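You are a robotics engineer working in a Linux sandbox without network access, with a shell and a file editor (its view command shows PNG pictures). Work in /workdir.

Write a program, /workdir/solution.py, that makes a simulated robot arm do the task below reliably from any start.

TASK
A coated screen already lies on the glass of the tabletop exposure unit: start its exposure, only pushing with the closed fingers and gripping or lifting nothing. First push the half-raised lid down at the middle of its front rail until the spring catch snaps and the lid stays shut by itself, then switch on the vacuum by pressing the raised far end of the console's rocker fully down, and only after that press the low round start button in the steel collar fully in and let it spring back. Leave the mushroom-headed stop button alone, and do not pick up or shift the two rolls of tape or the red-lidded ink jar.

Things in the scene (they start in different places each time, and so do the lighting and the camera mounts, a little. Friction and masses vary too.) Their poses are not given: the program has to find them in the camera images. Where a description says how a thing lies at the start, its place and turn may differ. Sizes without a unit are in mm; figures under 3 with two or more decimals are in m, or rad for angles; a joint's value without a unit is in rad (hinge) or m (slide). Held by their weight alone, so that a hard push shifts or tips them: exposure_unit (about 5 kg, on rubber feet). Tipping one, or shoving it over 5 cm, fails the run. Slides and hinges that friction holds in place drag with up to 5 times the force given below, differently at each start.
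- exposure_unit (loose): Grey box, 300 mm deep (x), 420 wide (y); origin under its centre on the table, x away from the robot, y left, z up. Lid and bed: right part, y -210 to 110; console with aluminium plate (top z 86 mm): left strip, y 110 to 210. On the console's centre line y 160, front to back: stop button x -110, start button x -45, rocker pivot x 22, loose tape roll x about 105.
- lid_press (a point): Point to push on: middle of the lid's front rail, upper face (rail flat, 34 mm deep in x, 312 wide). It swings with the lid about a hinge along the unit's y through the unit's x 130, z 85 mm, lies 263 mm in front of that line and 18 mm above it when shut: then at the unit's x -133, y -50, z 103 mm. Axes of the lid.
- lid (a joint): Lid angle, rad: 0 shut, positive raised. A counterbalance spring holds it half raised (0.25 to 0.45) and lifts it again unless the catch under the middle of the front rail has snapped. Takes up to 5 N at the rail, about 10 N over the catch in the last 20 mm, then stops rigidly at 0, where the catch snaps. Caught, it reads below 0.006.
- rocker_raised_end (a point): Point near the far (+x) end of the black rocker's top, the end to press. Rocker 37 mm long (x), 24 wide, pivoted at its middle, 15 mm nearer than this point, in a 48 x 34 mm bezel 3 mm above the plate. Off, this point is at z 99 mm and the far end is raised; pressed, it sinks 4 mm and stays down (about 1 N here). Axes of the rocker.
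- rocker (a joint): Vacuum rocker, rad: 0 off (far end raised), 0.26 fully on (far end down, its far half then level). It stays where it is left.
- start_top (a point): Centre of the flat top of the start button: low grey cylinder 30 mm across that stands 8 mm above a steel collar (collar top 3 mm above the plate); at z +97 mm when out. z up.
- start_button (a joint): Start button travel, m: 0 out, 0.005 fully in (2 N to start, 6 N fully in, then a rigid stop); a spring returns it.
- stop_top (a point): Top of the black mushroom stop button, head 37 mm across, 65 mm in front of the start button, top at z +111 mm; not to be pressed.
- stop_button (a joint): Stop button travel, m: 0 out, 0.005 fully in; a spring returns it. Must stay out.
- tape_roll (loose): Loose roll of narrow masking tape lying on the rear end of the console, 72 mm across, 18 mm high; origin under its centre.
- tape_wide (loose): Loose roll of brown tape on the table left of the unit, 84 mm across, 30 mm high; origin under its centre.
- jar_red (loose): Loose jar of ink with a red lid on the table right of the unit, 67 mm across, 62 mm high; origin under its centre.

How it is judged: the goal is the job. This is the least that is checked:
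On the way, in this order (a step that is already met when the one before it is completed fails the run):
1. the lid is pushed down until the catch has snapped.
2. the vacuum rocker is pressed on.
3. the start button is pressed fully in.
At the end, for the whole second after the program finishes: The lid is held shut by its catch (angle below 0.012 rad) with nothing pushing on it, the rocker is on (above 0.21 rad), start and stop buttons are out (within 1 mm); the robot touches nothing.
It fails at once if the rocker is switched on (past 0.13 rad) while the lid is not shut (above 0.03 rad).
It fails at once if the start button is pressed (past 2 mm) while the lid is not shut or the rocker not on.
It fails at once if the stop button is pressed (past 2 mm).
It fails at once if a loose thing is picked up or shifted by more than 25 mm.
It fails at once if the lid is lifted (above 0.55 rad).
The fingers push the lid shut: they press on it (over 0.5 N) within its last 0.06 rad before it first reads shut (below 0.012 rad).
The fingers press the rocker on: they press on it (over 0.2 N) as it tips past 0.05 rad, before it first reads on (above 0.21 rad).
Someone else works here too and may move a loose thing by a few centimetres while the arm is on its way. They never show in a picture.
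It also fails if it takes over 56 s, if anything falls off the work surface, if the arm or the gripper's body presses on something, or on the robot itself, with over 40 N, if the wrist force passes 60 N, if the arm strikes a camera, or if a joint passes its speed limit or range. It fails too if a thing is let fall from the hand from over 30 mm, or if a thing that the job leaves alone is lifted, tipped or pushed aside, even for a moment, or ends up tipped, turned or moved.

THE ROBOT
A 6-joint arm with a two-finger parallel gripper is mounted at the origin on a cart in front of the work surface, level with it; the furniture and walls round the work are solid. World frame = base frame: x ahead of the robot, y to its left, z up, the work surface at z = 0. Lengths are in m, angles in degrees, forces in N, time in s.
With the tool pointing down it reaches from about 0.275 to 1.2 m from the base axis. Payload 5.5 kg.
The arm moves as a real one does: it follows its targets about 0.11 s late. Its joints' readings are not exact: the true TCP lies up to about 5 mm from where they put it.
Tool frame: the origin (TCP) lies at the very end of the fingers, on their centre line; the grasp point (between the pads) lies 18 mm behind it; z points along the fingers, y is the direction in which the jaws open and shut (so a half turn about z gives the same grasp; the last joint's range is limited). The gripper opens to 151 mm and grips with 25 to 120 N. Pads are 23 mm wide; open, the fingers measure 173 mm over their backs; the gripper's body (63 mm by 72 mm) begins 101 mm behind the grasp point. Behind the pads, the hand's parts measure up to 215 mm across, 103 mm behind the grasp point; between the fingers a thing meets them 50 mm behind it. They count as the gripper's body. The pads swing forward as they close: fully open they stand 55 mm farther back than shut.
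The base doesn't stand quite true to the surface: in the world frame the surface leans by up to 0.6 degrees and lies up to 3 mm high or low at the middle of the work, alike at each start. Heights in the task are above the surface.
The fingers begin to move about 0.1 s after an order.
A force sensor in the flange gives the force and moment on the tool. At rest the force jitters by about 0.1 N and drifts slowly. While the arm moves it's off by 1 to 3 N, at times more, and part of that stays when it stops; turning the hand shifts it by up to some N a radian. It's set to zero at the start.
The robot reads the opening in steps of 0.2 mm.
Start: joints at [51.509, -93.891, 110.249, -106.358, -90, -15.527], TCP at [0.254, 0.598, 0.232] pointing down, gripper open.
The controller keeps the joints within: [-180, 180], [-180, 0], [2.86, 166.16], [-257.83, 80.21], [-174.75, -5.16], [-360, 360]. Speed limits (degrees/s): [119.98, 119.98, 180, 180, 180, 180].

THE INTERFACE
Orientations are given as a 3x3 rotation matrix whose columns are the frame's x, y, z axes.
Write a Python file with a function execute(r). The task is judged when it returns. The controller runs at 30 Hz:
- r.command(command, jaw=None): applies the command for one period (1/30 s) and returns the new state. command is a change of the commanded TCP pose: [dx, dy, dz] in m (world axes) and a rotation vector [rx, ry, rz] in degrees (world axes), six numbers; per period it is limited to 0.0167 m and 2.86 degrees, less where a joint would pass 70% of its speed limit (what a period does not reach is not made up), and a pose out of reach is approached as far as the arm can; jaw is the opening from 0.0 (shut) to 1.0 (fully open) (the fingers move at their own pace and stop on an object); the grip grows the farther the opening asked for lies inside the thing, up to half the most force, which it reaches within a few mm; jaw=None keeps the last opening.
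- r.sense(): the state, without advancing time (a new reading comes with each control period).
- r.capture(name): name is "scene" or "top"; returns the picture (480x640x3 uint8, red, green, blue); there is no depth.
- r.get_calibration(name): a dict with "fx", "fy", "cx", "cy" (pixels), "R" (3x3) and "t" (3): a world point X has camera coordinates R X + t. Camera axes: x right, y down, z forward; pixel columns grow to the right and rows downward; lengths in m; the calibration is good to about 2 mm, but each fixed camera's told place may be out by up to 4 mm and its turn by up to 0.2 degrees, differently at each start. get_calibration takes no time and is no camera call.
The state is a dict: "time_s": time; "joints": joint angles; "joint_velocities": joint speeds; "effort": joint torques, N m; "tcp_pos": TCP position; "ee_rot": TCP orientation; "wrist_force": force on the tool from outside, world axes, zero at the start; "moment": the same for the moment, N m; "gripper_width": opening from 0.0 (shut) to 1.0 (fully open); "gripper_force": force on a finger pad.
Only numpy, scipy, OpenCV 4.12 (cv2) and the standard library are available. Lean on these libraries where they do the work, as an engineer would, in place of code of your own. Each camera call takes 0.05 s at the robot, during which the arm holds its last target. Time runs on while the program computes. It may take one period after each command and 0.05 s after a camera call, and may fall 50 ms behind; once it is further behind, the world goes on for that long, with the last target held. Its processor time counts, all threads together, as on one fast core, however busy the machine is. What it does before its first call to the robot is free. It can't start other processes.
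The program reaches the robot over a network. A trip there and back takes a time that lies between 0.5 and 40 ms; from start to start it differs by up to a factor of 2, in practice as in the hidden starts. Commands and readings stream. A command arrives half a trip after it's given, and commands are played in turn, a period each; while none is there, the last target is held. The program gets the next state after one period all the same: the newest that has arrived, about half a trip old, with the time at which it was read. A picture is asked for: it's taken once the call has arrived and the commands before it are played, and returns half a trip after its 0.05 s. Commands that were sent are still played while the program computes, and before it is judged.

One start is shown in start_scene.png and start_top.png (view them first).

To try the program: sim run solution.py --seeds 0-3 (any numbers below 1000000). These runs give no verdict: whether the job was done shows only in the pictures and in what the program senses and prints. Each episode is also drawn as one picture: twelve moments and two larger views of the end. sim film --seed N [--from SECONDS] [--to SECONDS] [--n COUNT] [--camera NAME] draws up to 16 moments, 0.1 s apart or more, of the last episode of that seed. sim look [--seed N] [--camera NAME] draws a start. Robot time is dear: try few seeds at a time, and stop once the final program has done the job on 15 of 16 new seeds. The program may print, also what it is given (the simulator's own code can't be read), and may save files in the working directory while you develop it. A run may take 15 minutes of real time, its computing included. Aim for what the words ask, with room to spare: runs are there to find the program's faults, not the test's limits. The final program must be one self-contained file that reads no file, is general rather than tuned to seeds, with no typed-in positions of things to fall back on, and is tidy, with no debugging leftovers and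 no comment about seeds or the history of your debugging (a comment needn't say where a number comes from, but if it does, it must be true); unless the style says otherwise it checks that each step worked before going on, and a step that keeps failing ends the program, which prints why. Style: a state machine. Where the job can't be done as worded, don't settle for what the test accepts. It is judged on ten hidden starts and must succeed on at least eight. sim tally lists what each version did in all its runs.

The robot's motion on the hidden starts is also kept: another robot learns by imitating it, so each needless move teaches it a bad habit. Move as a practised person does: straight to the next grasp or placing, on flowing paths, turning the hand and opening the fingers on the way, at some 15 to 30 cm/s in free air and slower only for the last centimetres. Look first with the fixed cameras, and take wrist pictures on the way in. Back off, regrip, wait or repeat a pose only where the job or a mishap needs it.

View /workdir/start_scene.png

View /workdir/start_top.png

```bash
cd /workdir; ls -la; sim --help; sim run --help; sim look --help; sim film --help; python3 -c "import cv2,scipy,numpy;print(cv2.__version__,scipy.__version__,numpy.__version__)"; nproc
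```

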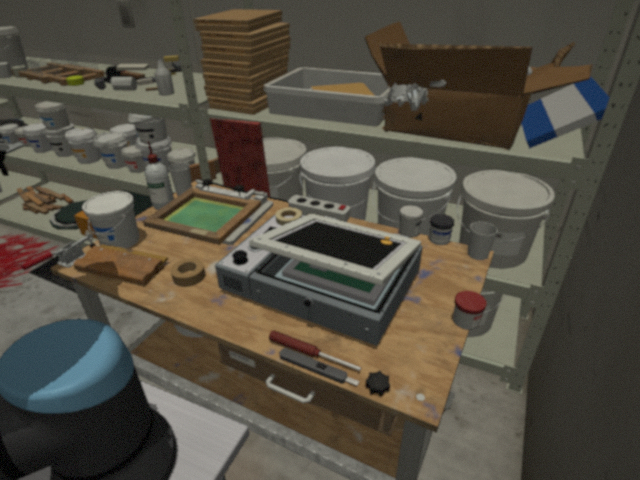

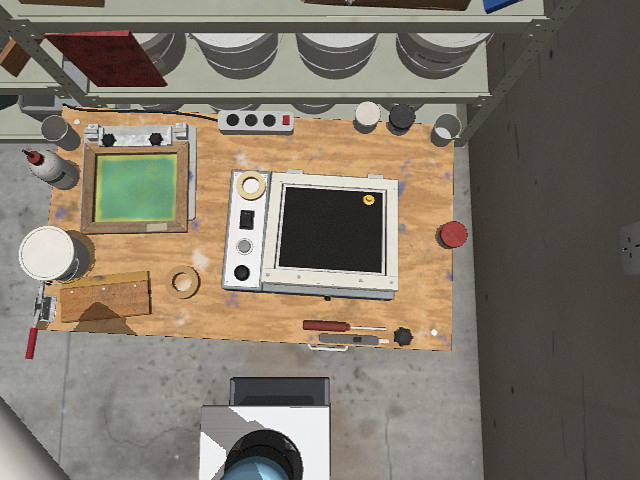

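```text
total 1004
drwxr-xr-x  3 agent agent   4096 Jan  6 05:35 .
drwxr-xr-x 23 root  root    4096 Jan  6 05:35 ..
drwxr-xr-x  2 agent agent   4096 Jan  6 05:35 pics
-rw-r--r--  1 agent agent 505900 Jan  1  1970 start_scene.png
-rw-r--r--  1 agent agent 505829 Jan  1  1970 start_top.png
usage: sim [-h] {run,look,film,tally} ...

positional arguments:
  {run,look,film,tally}

options:
  -h, --help            show this help message and exit
usage: sim run [-h] [--seeds SEEDS] [--film] program

positional arguments:
  program

options:
  -h, --help     show this help message and exit
  --seeds SEEDS
  --film
usage: sim look [-h] [--seed SEED] [--camera CAMERA]

options:
  -h, --help       show this help message and exit
  --seed SEED
  --camera CAMERA
usage: sim film [-h] [--seed SEED] [--from START] [--to STOP] [--n N]
                [--camera CAMERA]

options:
  -h, --help       show this help message and exit
  --seed SEED
  --from START
  --to STOP
  --n N
  --camera CAMERA
4.12.0 1.16.1 2.3.5
4
```

```bash
cd /workdir; for s in 0 1 2 3; do sim look --seed $s --camera top; done; sim look --seed 0; ls -la pics; sim tally
```

```bash
cd /workdir; python3 -c "
import cv2
a=cv2.imread('start_top.png')[150:320,200:420];cv2.imwrite('/tmp/a.png',cv2.resize(a,None,fx=5,fy=5,interpolation=cv2.INTER_CUBIC))
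a=cv2.imread('start_scene.png')[180:360,200:440];cv2.imwrite('/tmp/b.png',cv2.resize(a,None,fx=5,fy=5,interpolation=cv2.INTER_CUBIC))"
```

View /tmp/a.png

View /tmp/b.png

```text
picture: /workdir/pics/look_1.png
picture: /workdir/pics/look_2.png
picture: /workdir/pics/look_3.png
picture: /workdir/pics/look_4.png
picture: /workdir/pics/look_5.png
total 2464
drwxr-xr-x 2 agent agent   4096 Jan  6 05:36 .
drwxr-xr-x 3 agent agent   4096 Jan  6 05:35 ..
-rw-r--r-- 1 agent agent 500157 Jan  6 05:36 look_1.png
-rw-r--r-- 1 agent agent 504348 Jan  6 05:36 look_2.png
-rw-r--r-- 1 agent agent 508464 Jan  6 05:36 look_3.png
-rw-r--r-- 1 agent agent 507738 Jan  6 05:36 look_4.png
-rw-r--r-- 1 agent agent 482434 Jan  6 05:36 look_5.png
no runs yet
```

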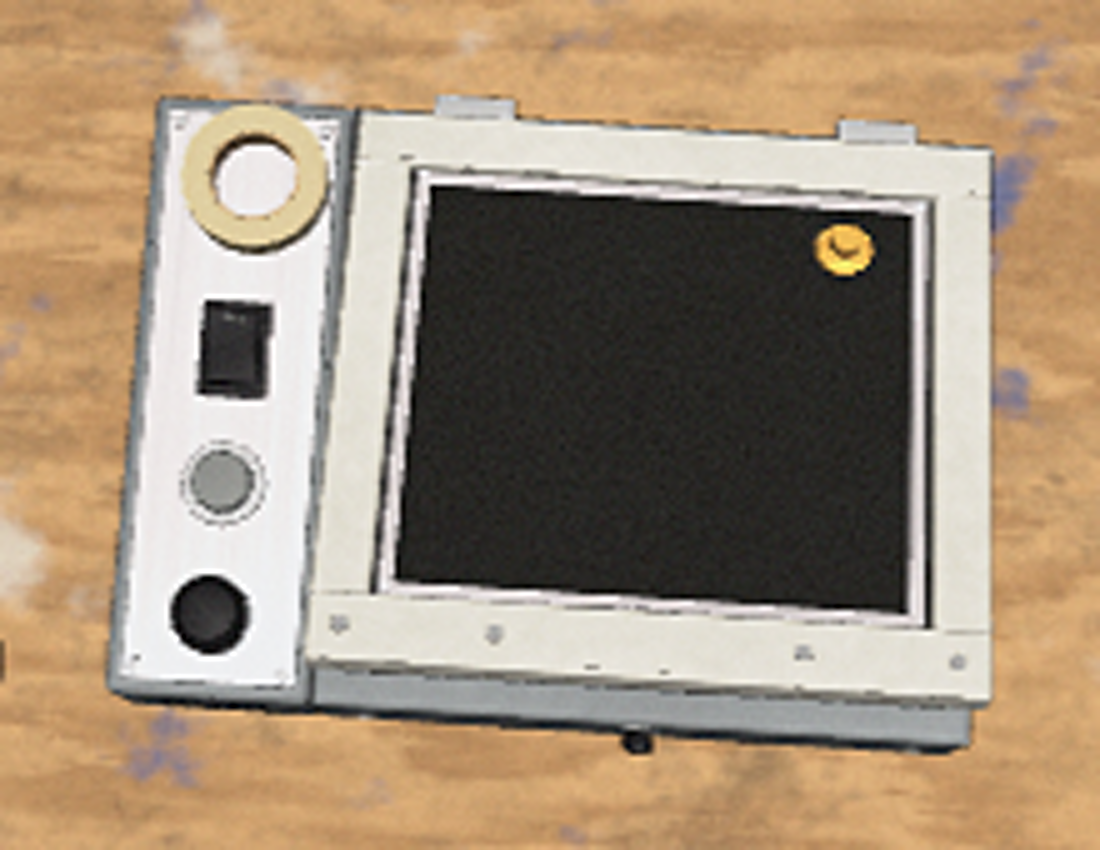

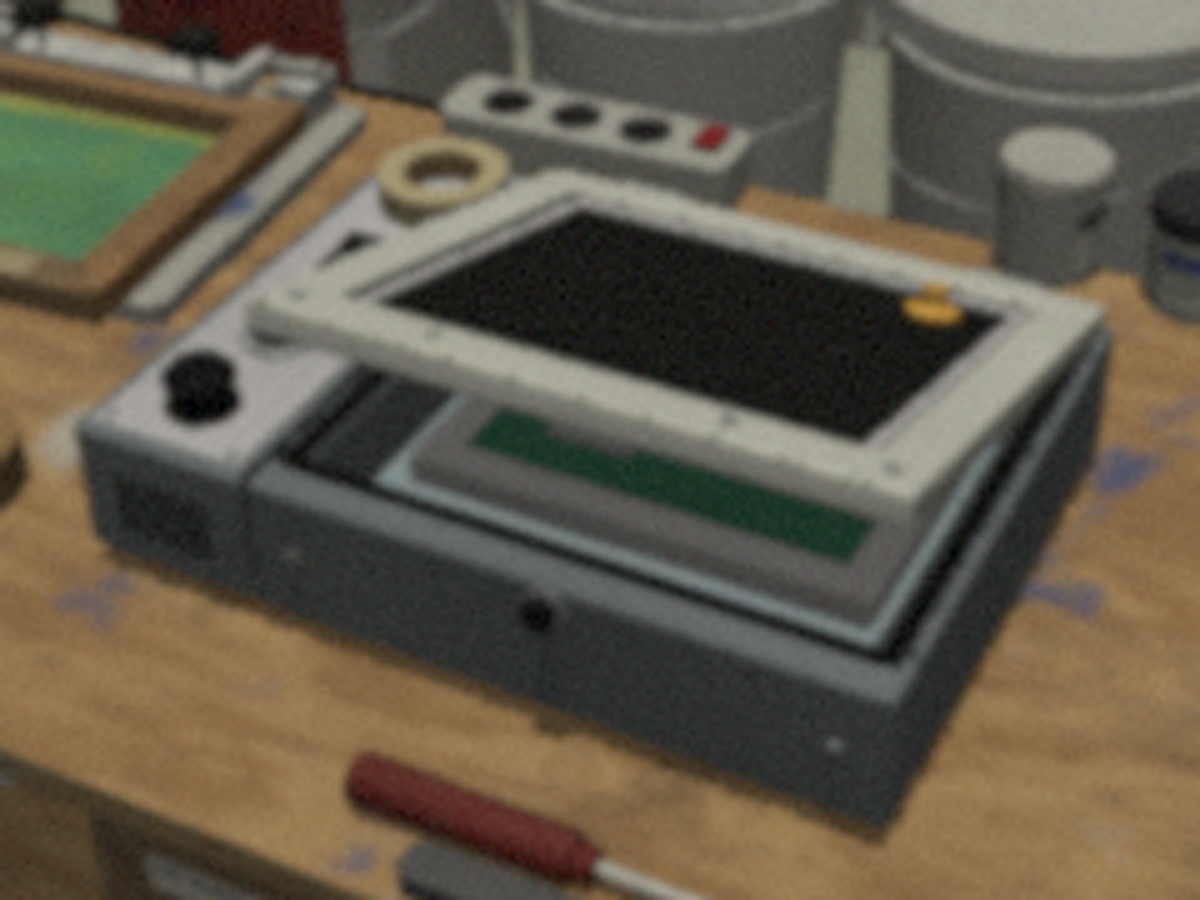

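```bash
cd /workdir; python3 -c "
import cv2,numpy as np
I=[cv2.imread(f'pics/look_{i}.png') for i in range(1,5)]
print(I[0].shape)
cv2.imwrite('/tmp/a.png',np.vstack([np.hstack(I[:2]),np.hstack(I[2:])]))"
mkdir -p data; cat > grab.py <<'E'
import numpy as np, pickle, time
def execute(r):
    d={n:(r.capture(n),r.get_calibration(n)) for n in('top','scene')}
    d['s']=r.sense()
    print(d['top'][1],d['scene'][1],d['s'])
    pickle.dump(d,open('/workdir/data/g_%d.pkl'%int(time.time()*1000),'wb'))
E
sim run grab.py --seeds 0-3; ls data
```

View /tmp/a.png

```text
(480, 640, 3)
seed 0: ran (1.42 s)
  peaks (forces smoothed over 0.04 s; joint_speed as a share of its limit): {'wrist_N': 0.04, 'joint_speed': 0.0}
  printed:
    {'fx': 564.7836497917511, 'fy': 564.7836497917511, 'cx': 313.28433174855047, 'cy': 238.50230790166017, 'R': array([[ 0.00402122, -0.99998128, -0.00461209],
           [-0.98519426, -0.00317117, -0.1714124 ],
           [ 0.17139457,  0.00523309, -0.98518857]]), 't': array([-0.10689865,  0.59407056,  1.35686926])} {'fx': 436.40562250469975, 'fy': 436.40562250469975, 'cx': 316.0057073459225, 'cy': 244.6944800769884, 'R': array([[ 0.38973086, -0.92032546, -0.03333018],
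           [-0.51461971, -0.18762699, -0.83663772],
           [ 0.76372535,  0.3432159 , -0.54674165]]), 't': array([-0.33615835,  0.37612001,  0.72706317])} {'time_s': 0.1167, 'joints': array([  51.50864358,  -93.8905393 ,  110.24883065, -106.35835212,
            -89.9998958 ,  -15.52697439]), 'joint_velocities': array([ 0.1384072 ,  0.08620466, -0.03496952,  0.02120538,  0.04861836,
           -0.01683005]), 'effort': array([-5.30846639e-02, -4.08133535e+01, -4.71075675e+01, -4.49657777e+00,
           -7.68660926e-04,  2.05228366e-02]), 'tcp_pos': array([0.25361221, 0.59849869, 0.23200729]), 'ee_rot': array([[ 3.90158820e-01,  9.20747574e-01, -7.63434442e-07],
           [ 9.20747574e-01, -3.90158820e-01,  1.96203701e-06],
           [ 1.50868014e-06, -1.46843646e-06, -1.00000000e+00]]), 'wrist_force': array([ 0.11662669,  0.0137818 , -0.01735403]), 'moment': array([-0.00607578, -0.01189459,  0.01487903]), 'gripper_force': 0.0, 'gripper_width': 0.9994827586206897}
seed 1: ran (1.42 s)
  peaks (forces smoothed over 0.04 s; joint_speed as a share of its limit): {'wrist_N': 0.04, 'joint_speed': 0.0}
  printed:
    {'fx': 564.7836497917511, 'fy': 564.7836497917511, 'cx': 313.28433174855047, 'cy': 238.50230790166017, 'R': array([[-1.91840666e-02, -9.99814247e-01, -1.85553888e-03],
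           [-9.88955349e-01,  1.92484480e-02, -1.46958547e-01],
           [ 1.46966966e-01, -9.84217454e-04, -9.89140911e-01]]), 't': array([-0.11403454,  0.56474884,  1.36719484])} {'fx': 436.40562250469975, 'fy': 436.40562250469975, 'cx': 316.0057073459225, 'cy': 244.6944800769884, 'R': array([[ 0.40439018, -0.91452541, -0.01057623],
           [-0.49905309, -0.21095403, -0.84050247],
           [ 0.76642977,  0.34516905, -0.54170447]]), 't': array([-0.33578687,  0.38636223,  0.70978408])} {'time_s': 0.125, 'joints': array([  51.50895962,  -93.89112221,  110.24822096, -106.35828668,
            -90.00033687,  -15.52700787]), 'joint_velocities': array([-0.01622645,  0.11613413,  0.05700476,  0.0775161 ,  0.09432328,
            0.125937  ]), 'effort': array([-3.15424720e-02, -4.08342594e+01, -4.71042957e+01, -4.50347345e+00,
           -1.09019939e-02, -7.08195497e-03]), 'tcp_pos': array([0.25361443, 0.59850208, 0.23202063]), 'ee_rot': array([[ 3.90153204e-01,  9.20749954e-01,  1.75061189e-05],
           [ 9.20749954e-01, -3.90153204e-01,  1.25687286e-05],
           [ 1.84027246e-05,  1.12150285e-05, -1.00000000e+00]]), 'wrist_force': array([ 0.04430262,  0.22753495, -0.06871591]), 'moment': array([ 0.00635758, -0.00206081,  0.00221918]), 'gripper_force': 0.0, 'gripper_width': 0.9994827586206897}
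seed 2: ran (1.42 s)
  peaks (forces smoothed over 0.04 s; joint_speed as a share of its limit): {'wrist_N': 0.04, 'joint_speed': 0.0}
  printed:
    {'fx': 564.7836497917511, 'fy': 564.7836497917511, 'cx': 313.28433174855047, 'cy': 238.50230790166017, 'R': array([[-0.02876817, -0.99948537, -0.01419101],
           [-0.98570722,  0.03072344, -0.1656422 ],
           [ 0.16599296,  0.00922296, -0.98608381]]), 't': array([-0.0997036,  0.5812092,  1.3861686])} {'fx': 436.40562250469975, 'fy': 436.40562250469975, 'cx': 316.0057073459225, 'cy': 244.6944800769884, 'R': array([[ 0.4039301 , -0.91478051, -0.0041337 ],
           [-0.5046474 , -0.21905838, -0.83507151],
           [ 0.76300162,  0.33939658, -0.55012588]]), 't': array([-0.35079322,  0.36833694,  0.73695125])} {'time_s': 0.1167, 'joints': array([  51.50884873,  -93.89077354,  110.24847464, -106.35820929,
            -90.00027291,  -15.52715455]), 'joint_velocities': array([-0.05348581,  0.00988852,  0.19857592, -0.03005008,  0.05657863,
           -0.1327751 ]), 'effort': array([-4.48119845e-02, -4.08040349e+01, -4.71200047e+01, -4.50300693e+00,
           -1.83027505e-02, -1.29560386e-02]), 'tcp_pos': array([0.25361355, 0.59849974, 0.2320137 ]), 'ee_rot': array([[ 3.90152628e-01,  9.20750198e-01,  9.24848301e-06],
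           [ 9.20750198e-01, -3.90152628e-01,  3.97770428e-06],
           [ 7.27079196e-06,  6.96363078e-06, -1.00000000e+00]]), 'wrist_force': array([-0.11484297,  0.00202386,  0.13636797]), 'moment': array([-0.00246398, -0.0057965 ,  0.0052794 ]), 'gripper_force': 0.0, 'gripper_width': 0.9994827586206897}
seed 3: ran (1.42 s)
  peaks (forces smoothed over 0.04 s; joint_speed as a share of its limit): {'wrist_N': 0.04, 'joint_speed': 0.0}
  printed:
    {'fx': 564.7836497917511, 'fy': 564.7836497917511, 'cx': 313.28433174855047, 'cy': 238.50230790166017, 'R': array([[-0.01245175, -0.99984025, -0.01282293],
           [-0.987968  ,  0.01427892, -0.15399784],
           [ 0.15415634,  0.01075111, -0.98798797]]), 't': array([-0.10768121,  0.57739206,  1.38616843])} {'fx': 436.40562250469975, 'fy': 436.40562250469975, 'cx': 316.0057073459225, 'cy': 244.6944800769884, 'R': array([[ 0.43460673, -0.90048629,  0.01553792],
           [-0.48388676, -0.24802223, -0.83924881],
           [ 0.75958581,  0.35722459, -0.54352553]]), 't': array([-0.34443626,  0.37258183,  0.73170624])} {'time_s': 0.1167, 'joints': array([  51.50895525,  -93.8906131 ,  110.24816017, -106.35836494,
            -89.99974023,  -15.52735409]), 'joint_velocities': array([-0.15134642, -0.2840907 , -0.05781619, -0.03330071, -0.13948522,
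           -0.00486117]), 'effort': array([-4.94200493e-02, -4.08071520e+01, -4.70983612e+01, -4.49106057e+00,
            5.03269473e-03,  6.53758484e-03]), 'tcp_pos': array([0.25361221, 0.5985059 , 0.23201594]), 'ee_rot': array([[ 3.90147710e-01,  9.20752282e-01,  5.33566897e-06],
           [ 9.20752282e-01, -3.90147710e-01,  1.39944155e-05],
           [ 1.49670890e-05, -5.47059764e-07, -1.00000000e+00]]), 'wrist_force': array([-0.21761708, -0.00490427, -0.03545344]), 'moment': array([ 1.35328841e-05, -8.16009240e-03,  2.25444535e-03]), 'gripper_force': 0.0, 'gripper_width': 0.9994827586206897}
4 run
g_1799213795757.pkl
g_1799213796028.pkl
g_1799213796032.pkl
g_1799213796038.pkl
```

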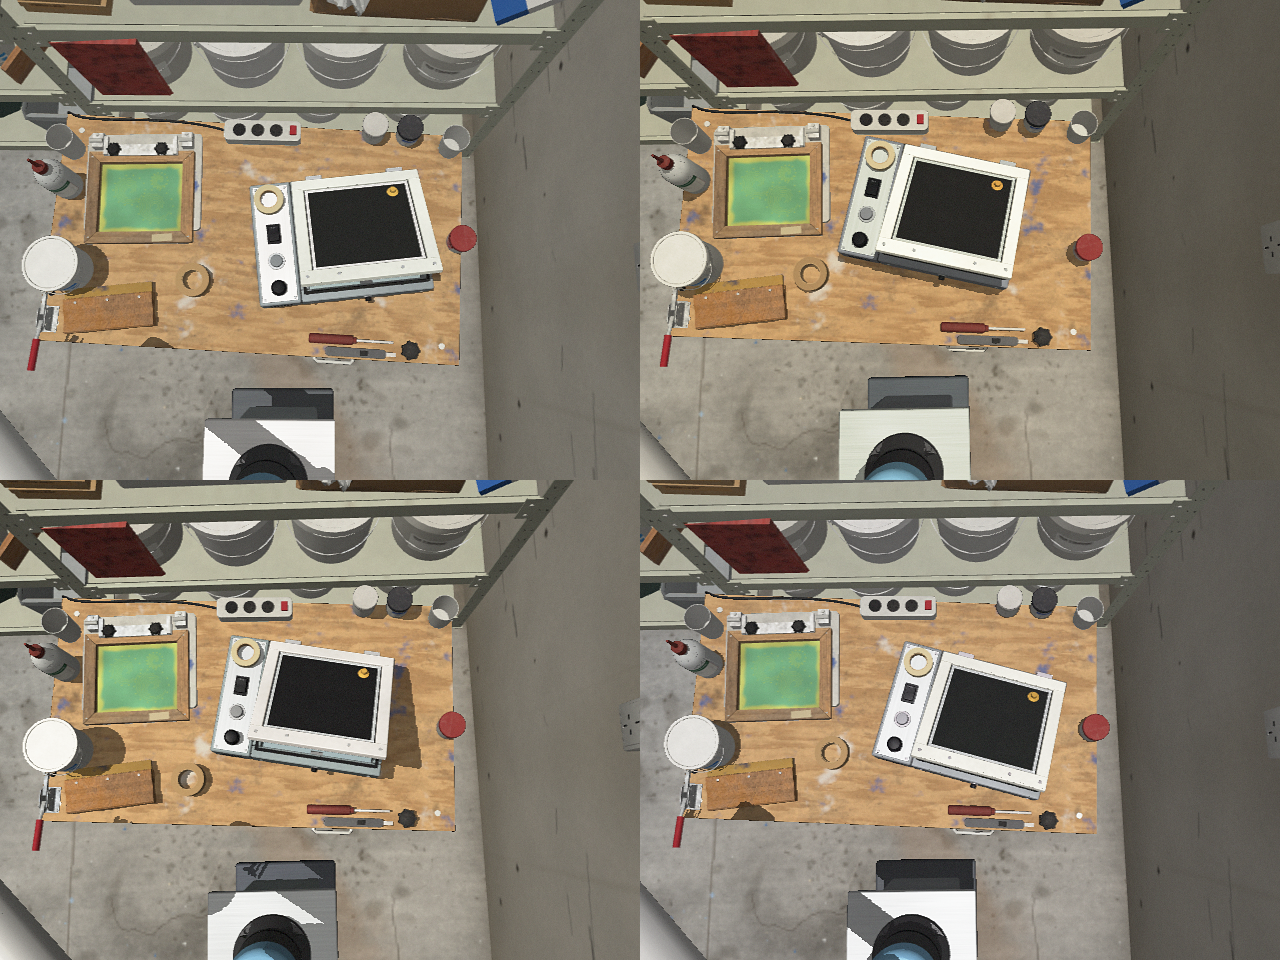

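```bash
cd /workdir; cat > dev0.py <<'E'
import pickle,glob,cv2,numpy as np
def back(c,uv,z):
    d=c['R'].T@np.array([(uv[0]-c['cx'])/c['fx'],(uv[1]-c['cy'])/c['fy'],1]);o=-c['R'].T@c['t'];return o+d*(z-o[2])/d[2]
def proj(c,P):
    Q=P@c['R'].T+c['t'];return np.stack([c['fx']*Q[...,0]/Q[...,2]+c['cx'],c['fy']*Q[...,1]/Q[...,2]+c['cy']],-1)
out=[];sc=[]
for f in sorted(glob.glob('data/g_*.pkl')):
    d=pickle.load(open(f,'rb'));im,c=d['top']
    print(f,-c['R'].T@c['t'],-d['scene'][1]['R'].T@d['scene'][1]['t'])
    g=im.max(2);m=(g<75).astype(np.uint8);m=cv2.morphologyEx(m,cv2.MORPH_OPEN,np.ones((5,5)))
    n,l,st,ce=cv2.connectedComponentsWithStats(m)
    C=[(i,st[i,4],ce[i]) for i in range(1,n) if 150<st[i,4]<400 and 200<ce[i][0]<320 and 170<ce[i][1]<310]
    C.sort(key=lambda a:a[2][1]);print(C)
    ro=back(c,C[0][2],.092);s=back(c,C[-1][2],.108);ex=ro-s;ex[2]=0;print(np.linalg.norm(ex));ex/=np.linalg.norm(ex);ey=np.array([-ex[1],ex[0],0])
    o=s+.11*ex-.16*ey;o[2]=0;print(o,np.degrees(np.arctan2(ex[1],ex[0])))
    X,Y=np.meshgrid(np.arange(200,-200,-.5)/1e3,np.arange(250,-250,-.5)/1e3,indexing='ij')
    P=o+X[...,None]*ex+Y[...,None]*ey+[0,0,.086]
    uv=proj(c,P).astype(np.float32);out.append(cv2.remap(im,uv[...,0],uv[...,1],cv2.INTER_CUBIC))
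    sc.append(cv2.resize(d['scene'][0][180:380,190:450],None,fx=3.5,fy=3.5,interpolation=cv2.INTER_CUBIC))
cv2.imwrite('/tmp/a.png',np.vstack([np.hstack(out[:2]),np.hstack(out[2:])])[...,::-1])
cv2.imwrite('/tmp/b.png',np.vstack([np.hstack(sc[:2]),np.hstack(sc[2:])])[...,::-1])
E
python3 dev0.py
```

View /tmp/a.png

View /tmp/b.png

```text
data/g_1799213795757.pkl [ 0.35314475 -0.11211338  1.43811012] [-0.23070652 -0.48834447  0.70098769]
[(25, np.int32(210), array([273.61904762, 235.23333333])), (26, np.int32(184), array([278.80434783, 287.44565217]))]
0.1287286735904257
[ 0.59567256 -0.16993327  0.        ] 6.894931168410447
data/g_1799213796028.pkl [ 0.35539126 -0.12353828  1.43513142] [-0.21539547 -0.47057645  0.70568026]
[(17, np.int32(200), array([231.99 , 189.095])), (20, np.int32(187), array([219.18716578, 239.24064171]))]
0.12839780520130567
[ 0.62780995 -0.08136166  0.        ] -12.533939861027545
data/g_1799213796032.pkl [ 0.35541741 -0.13081139  1.45705409] [-0.22581194 -0.47913501  0.7157417 ]
[]
Traceback (most recent call last):
  File "/workdir/dev0.py", line 14, in <module>
    ro=back(c,C[0][2],.092);s=back(c,C[-1][2],.108);ex=ro-s;ex[2]=0;print(np.linalg.norm(ex));ex/=np.linalg.norm(ex);ey=np.array([-ex[1],ex[0],0])
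              ~^^^
IndexError: list index out of range
```

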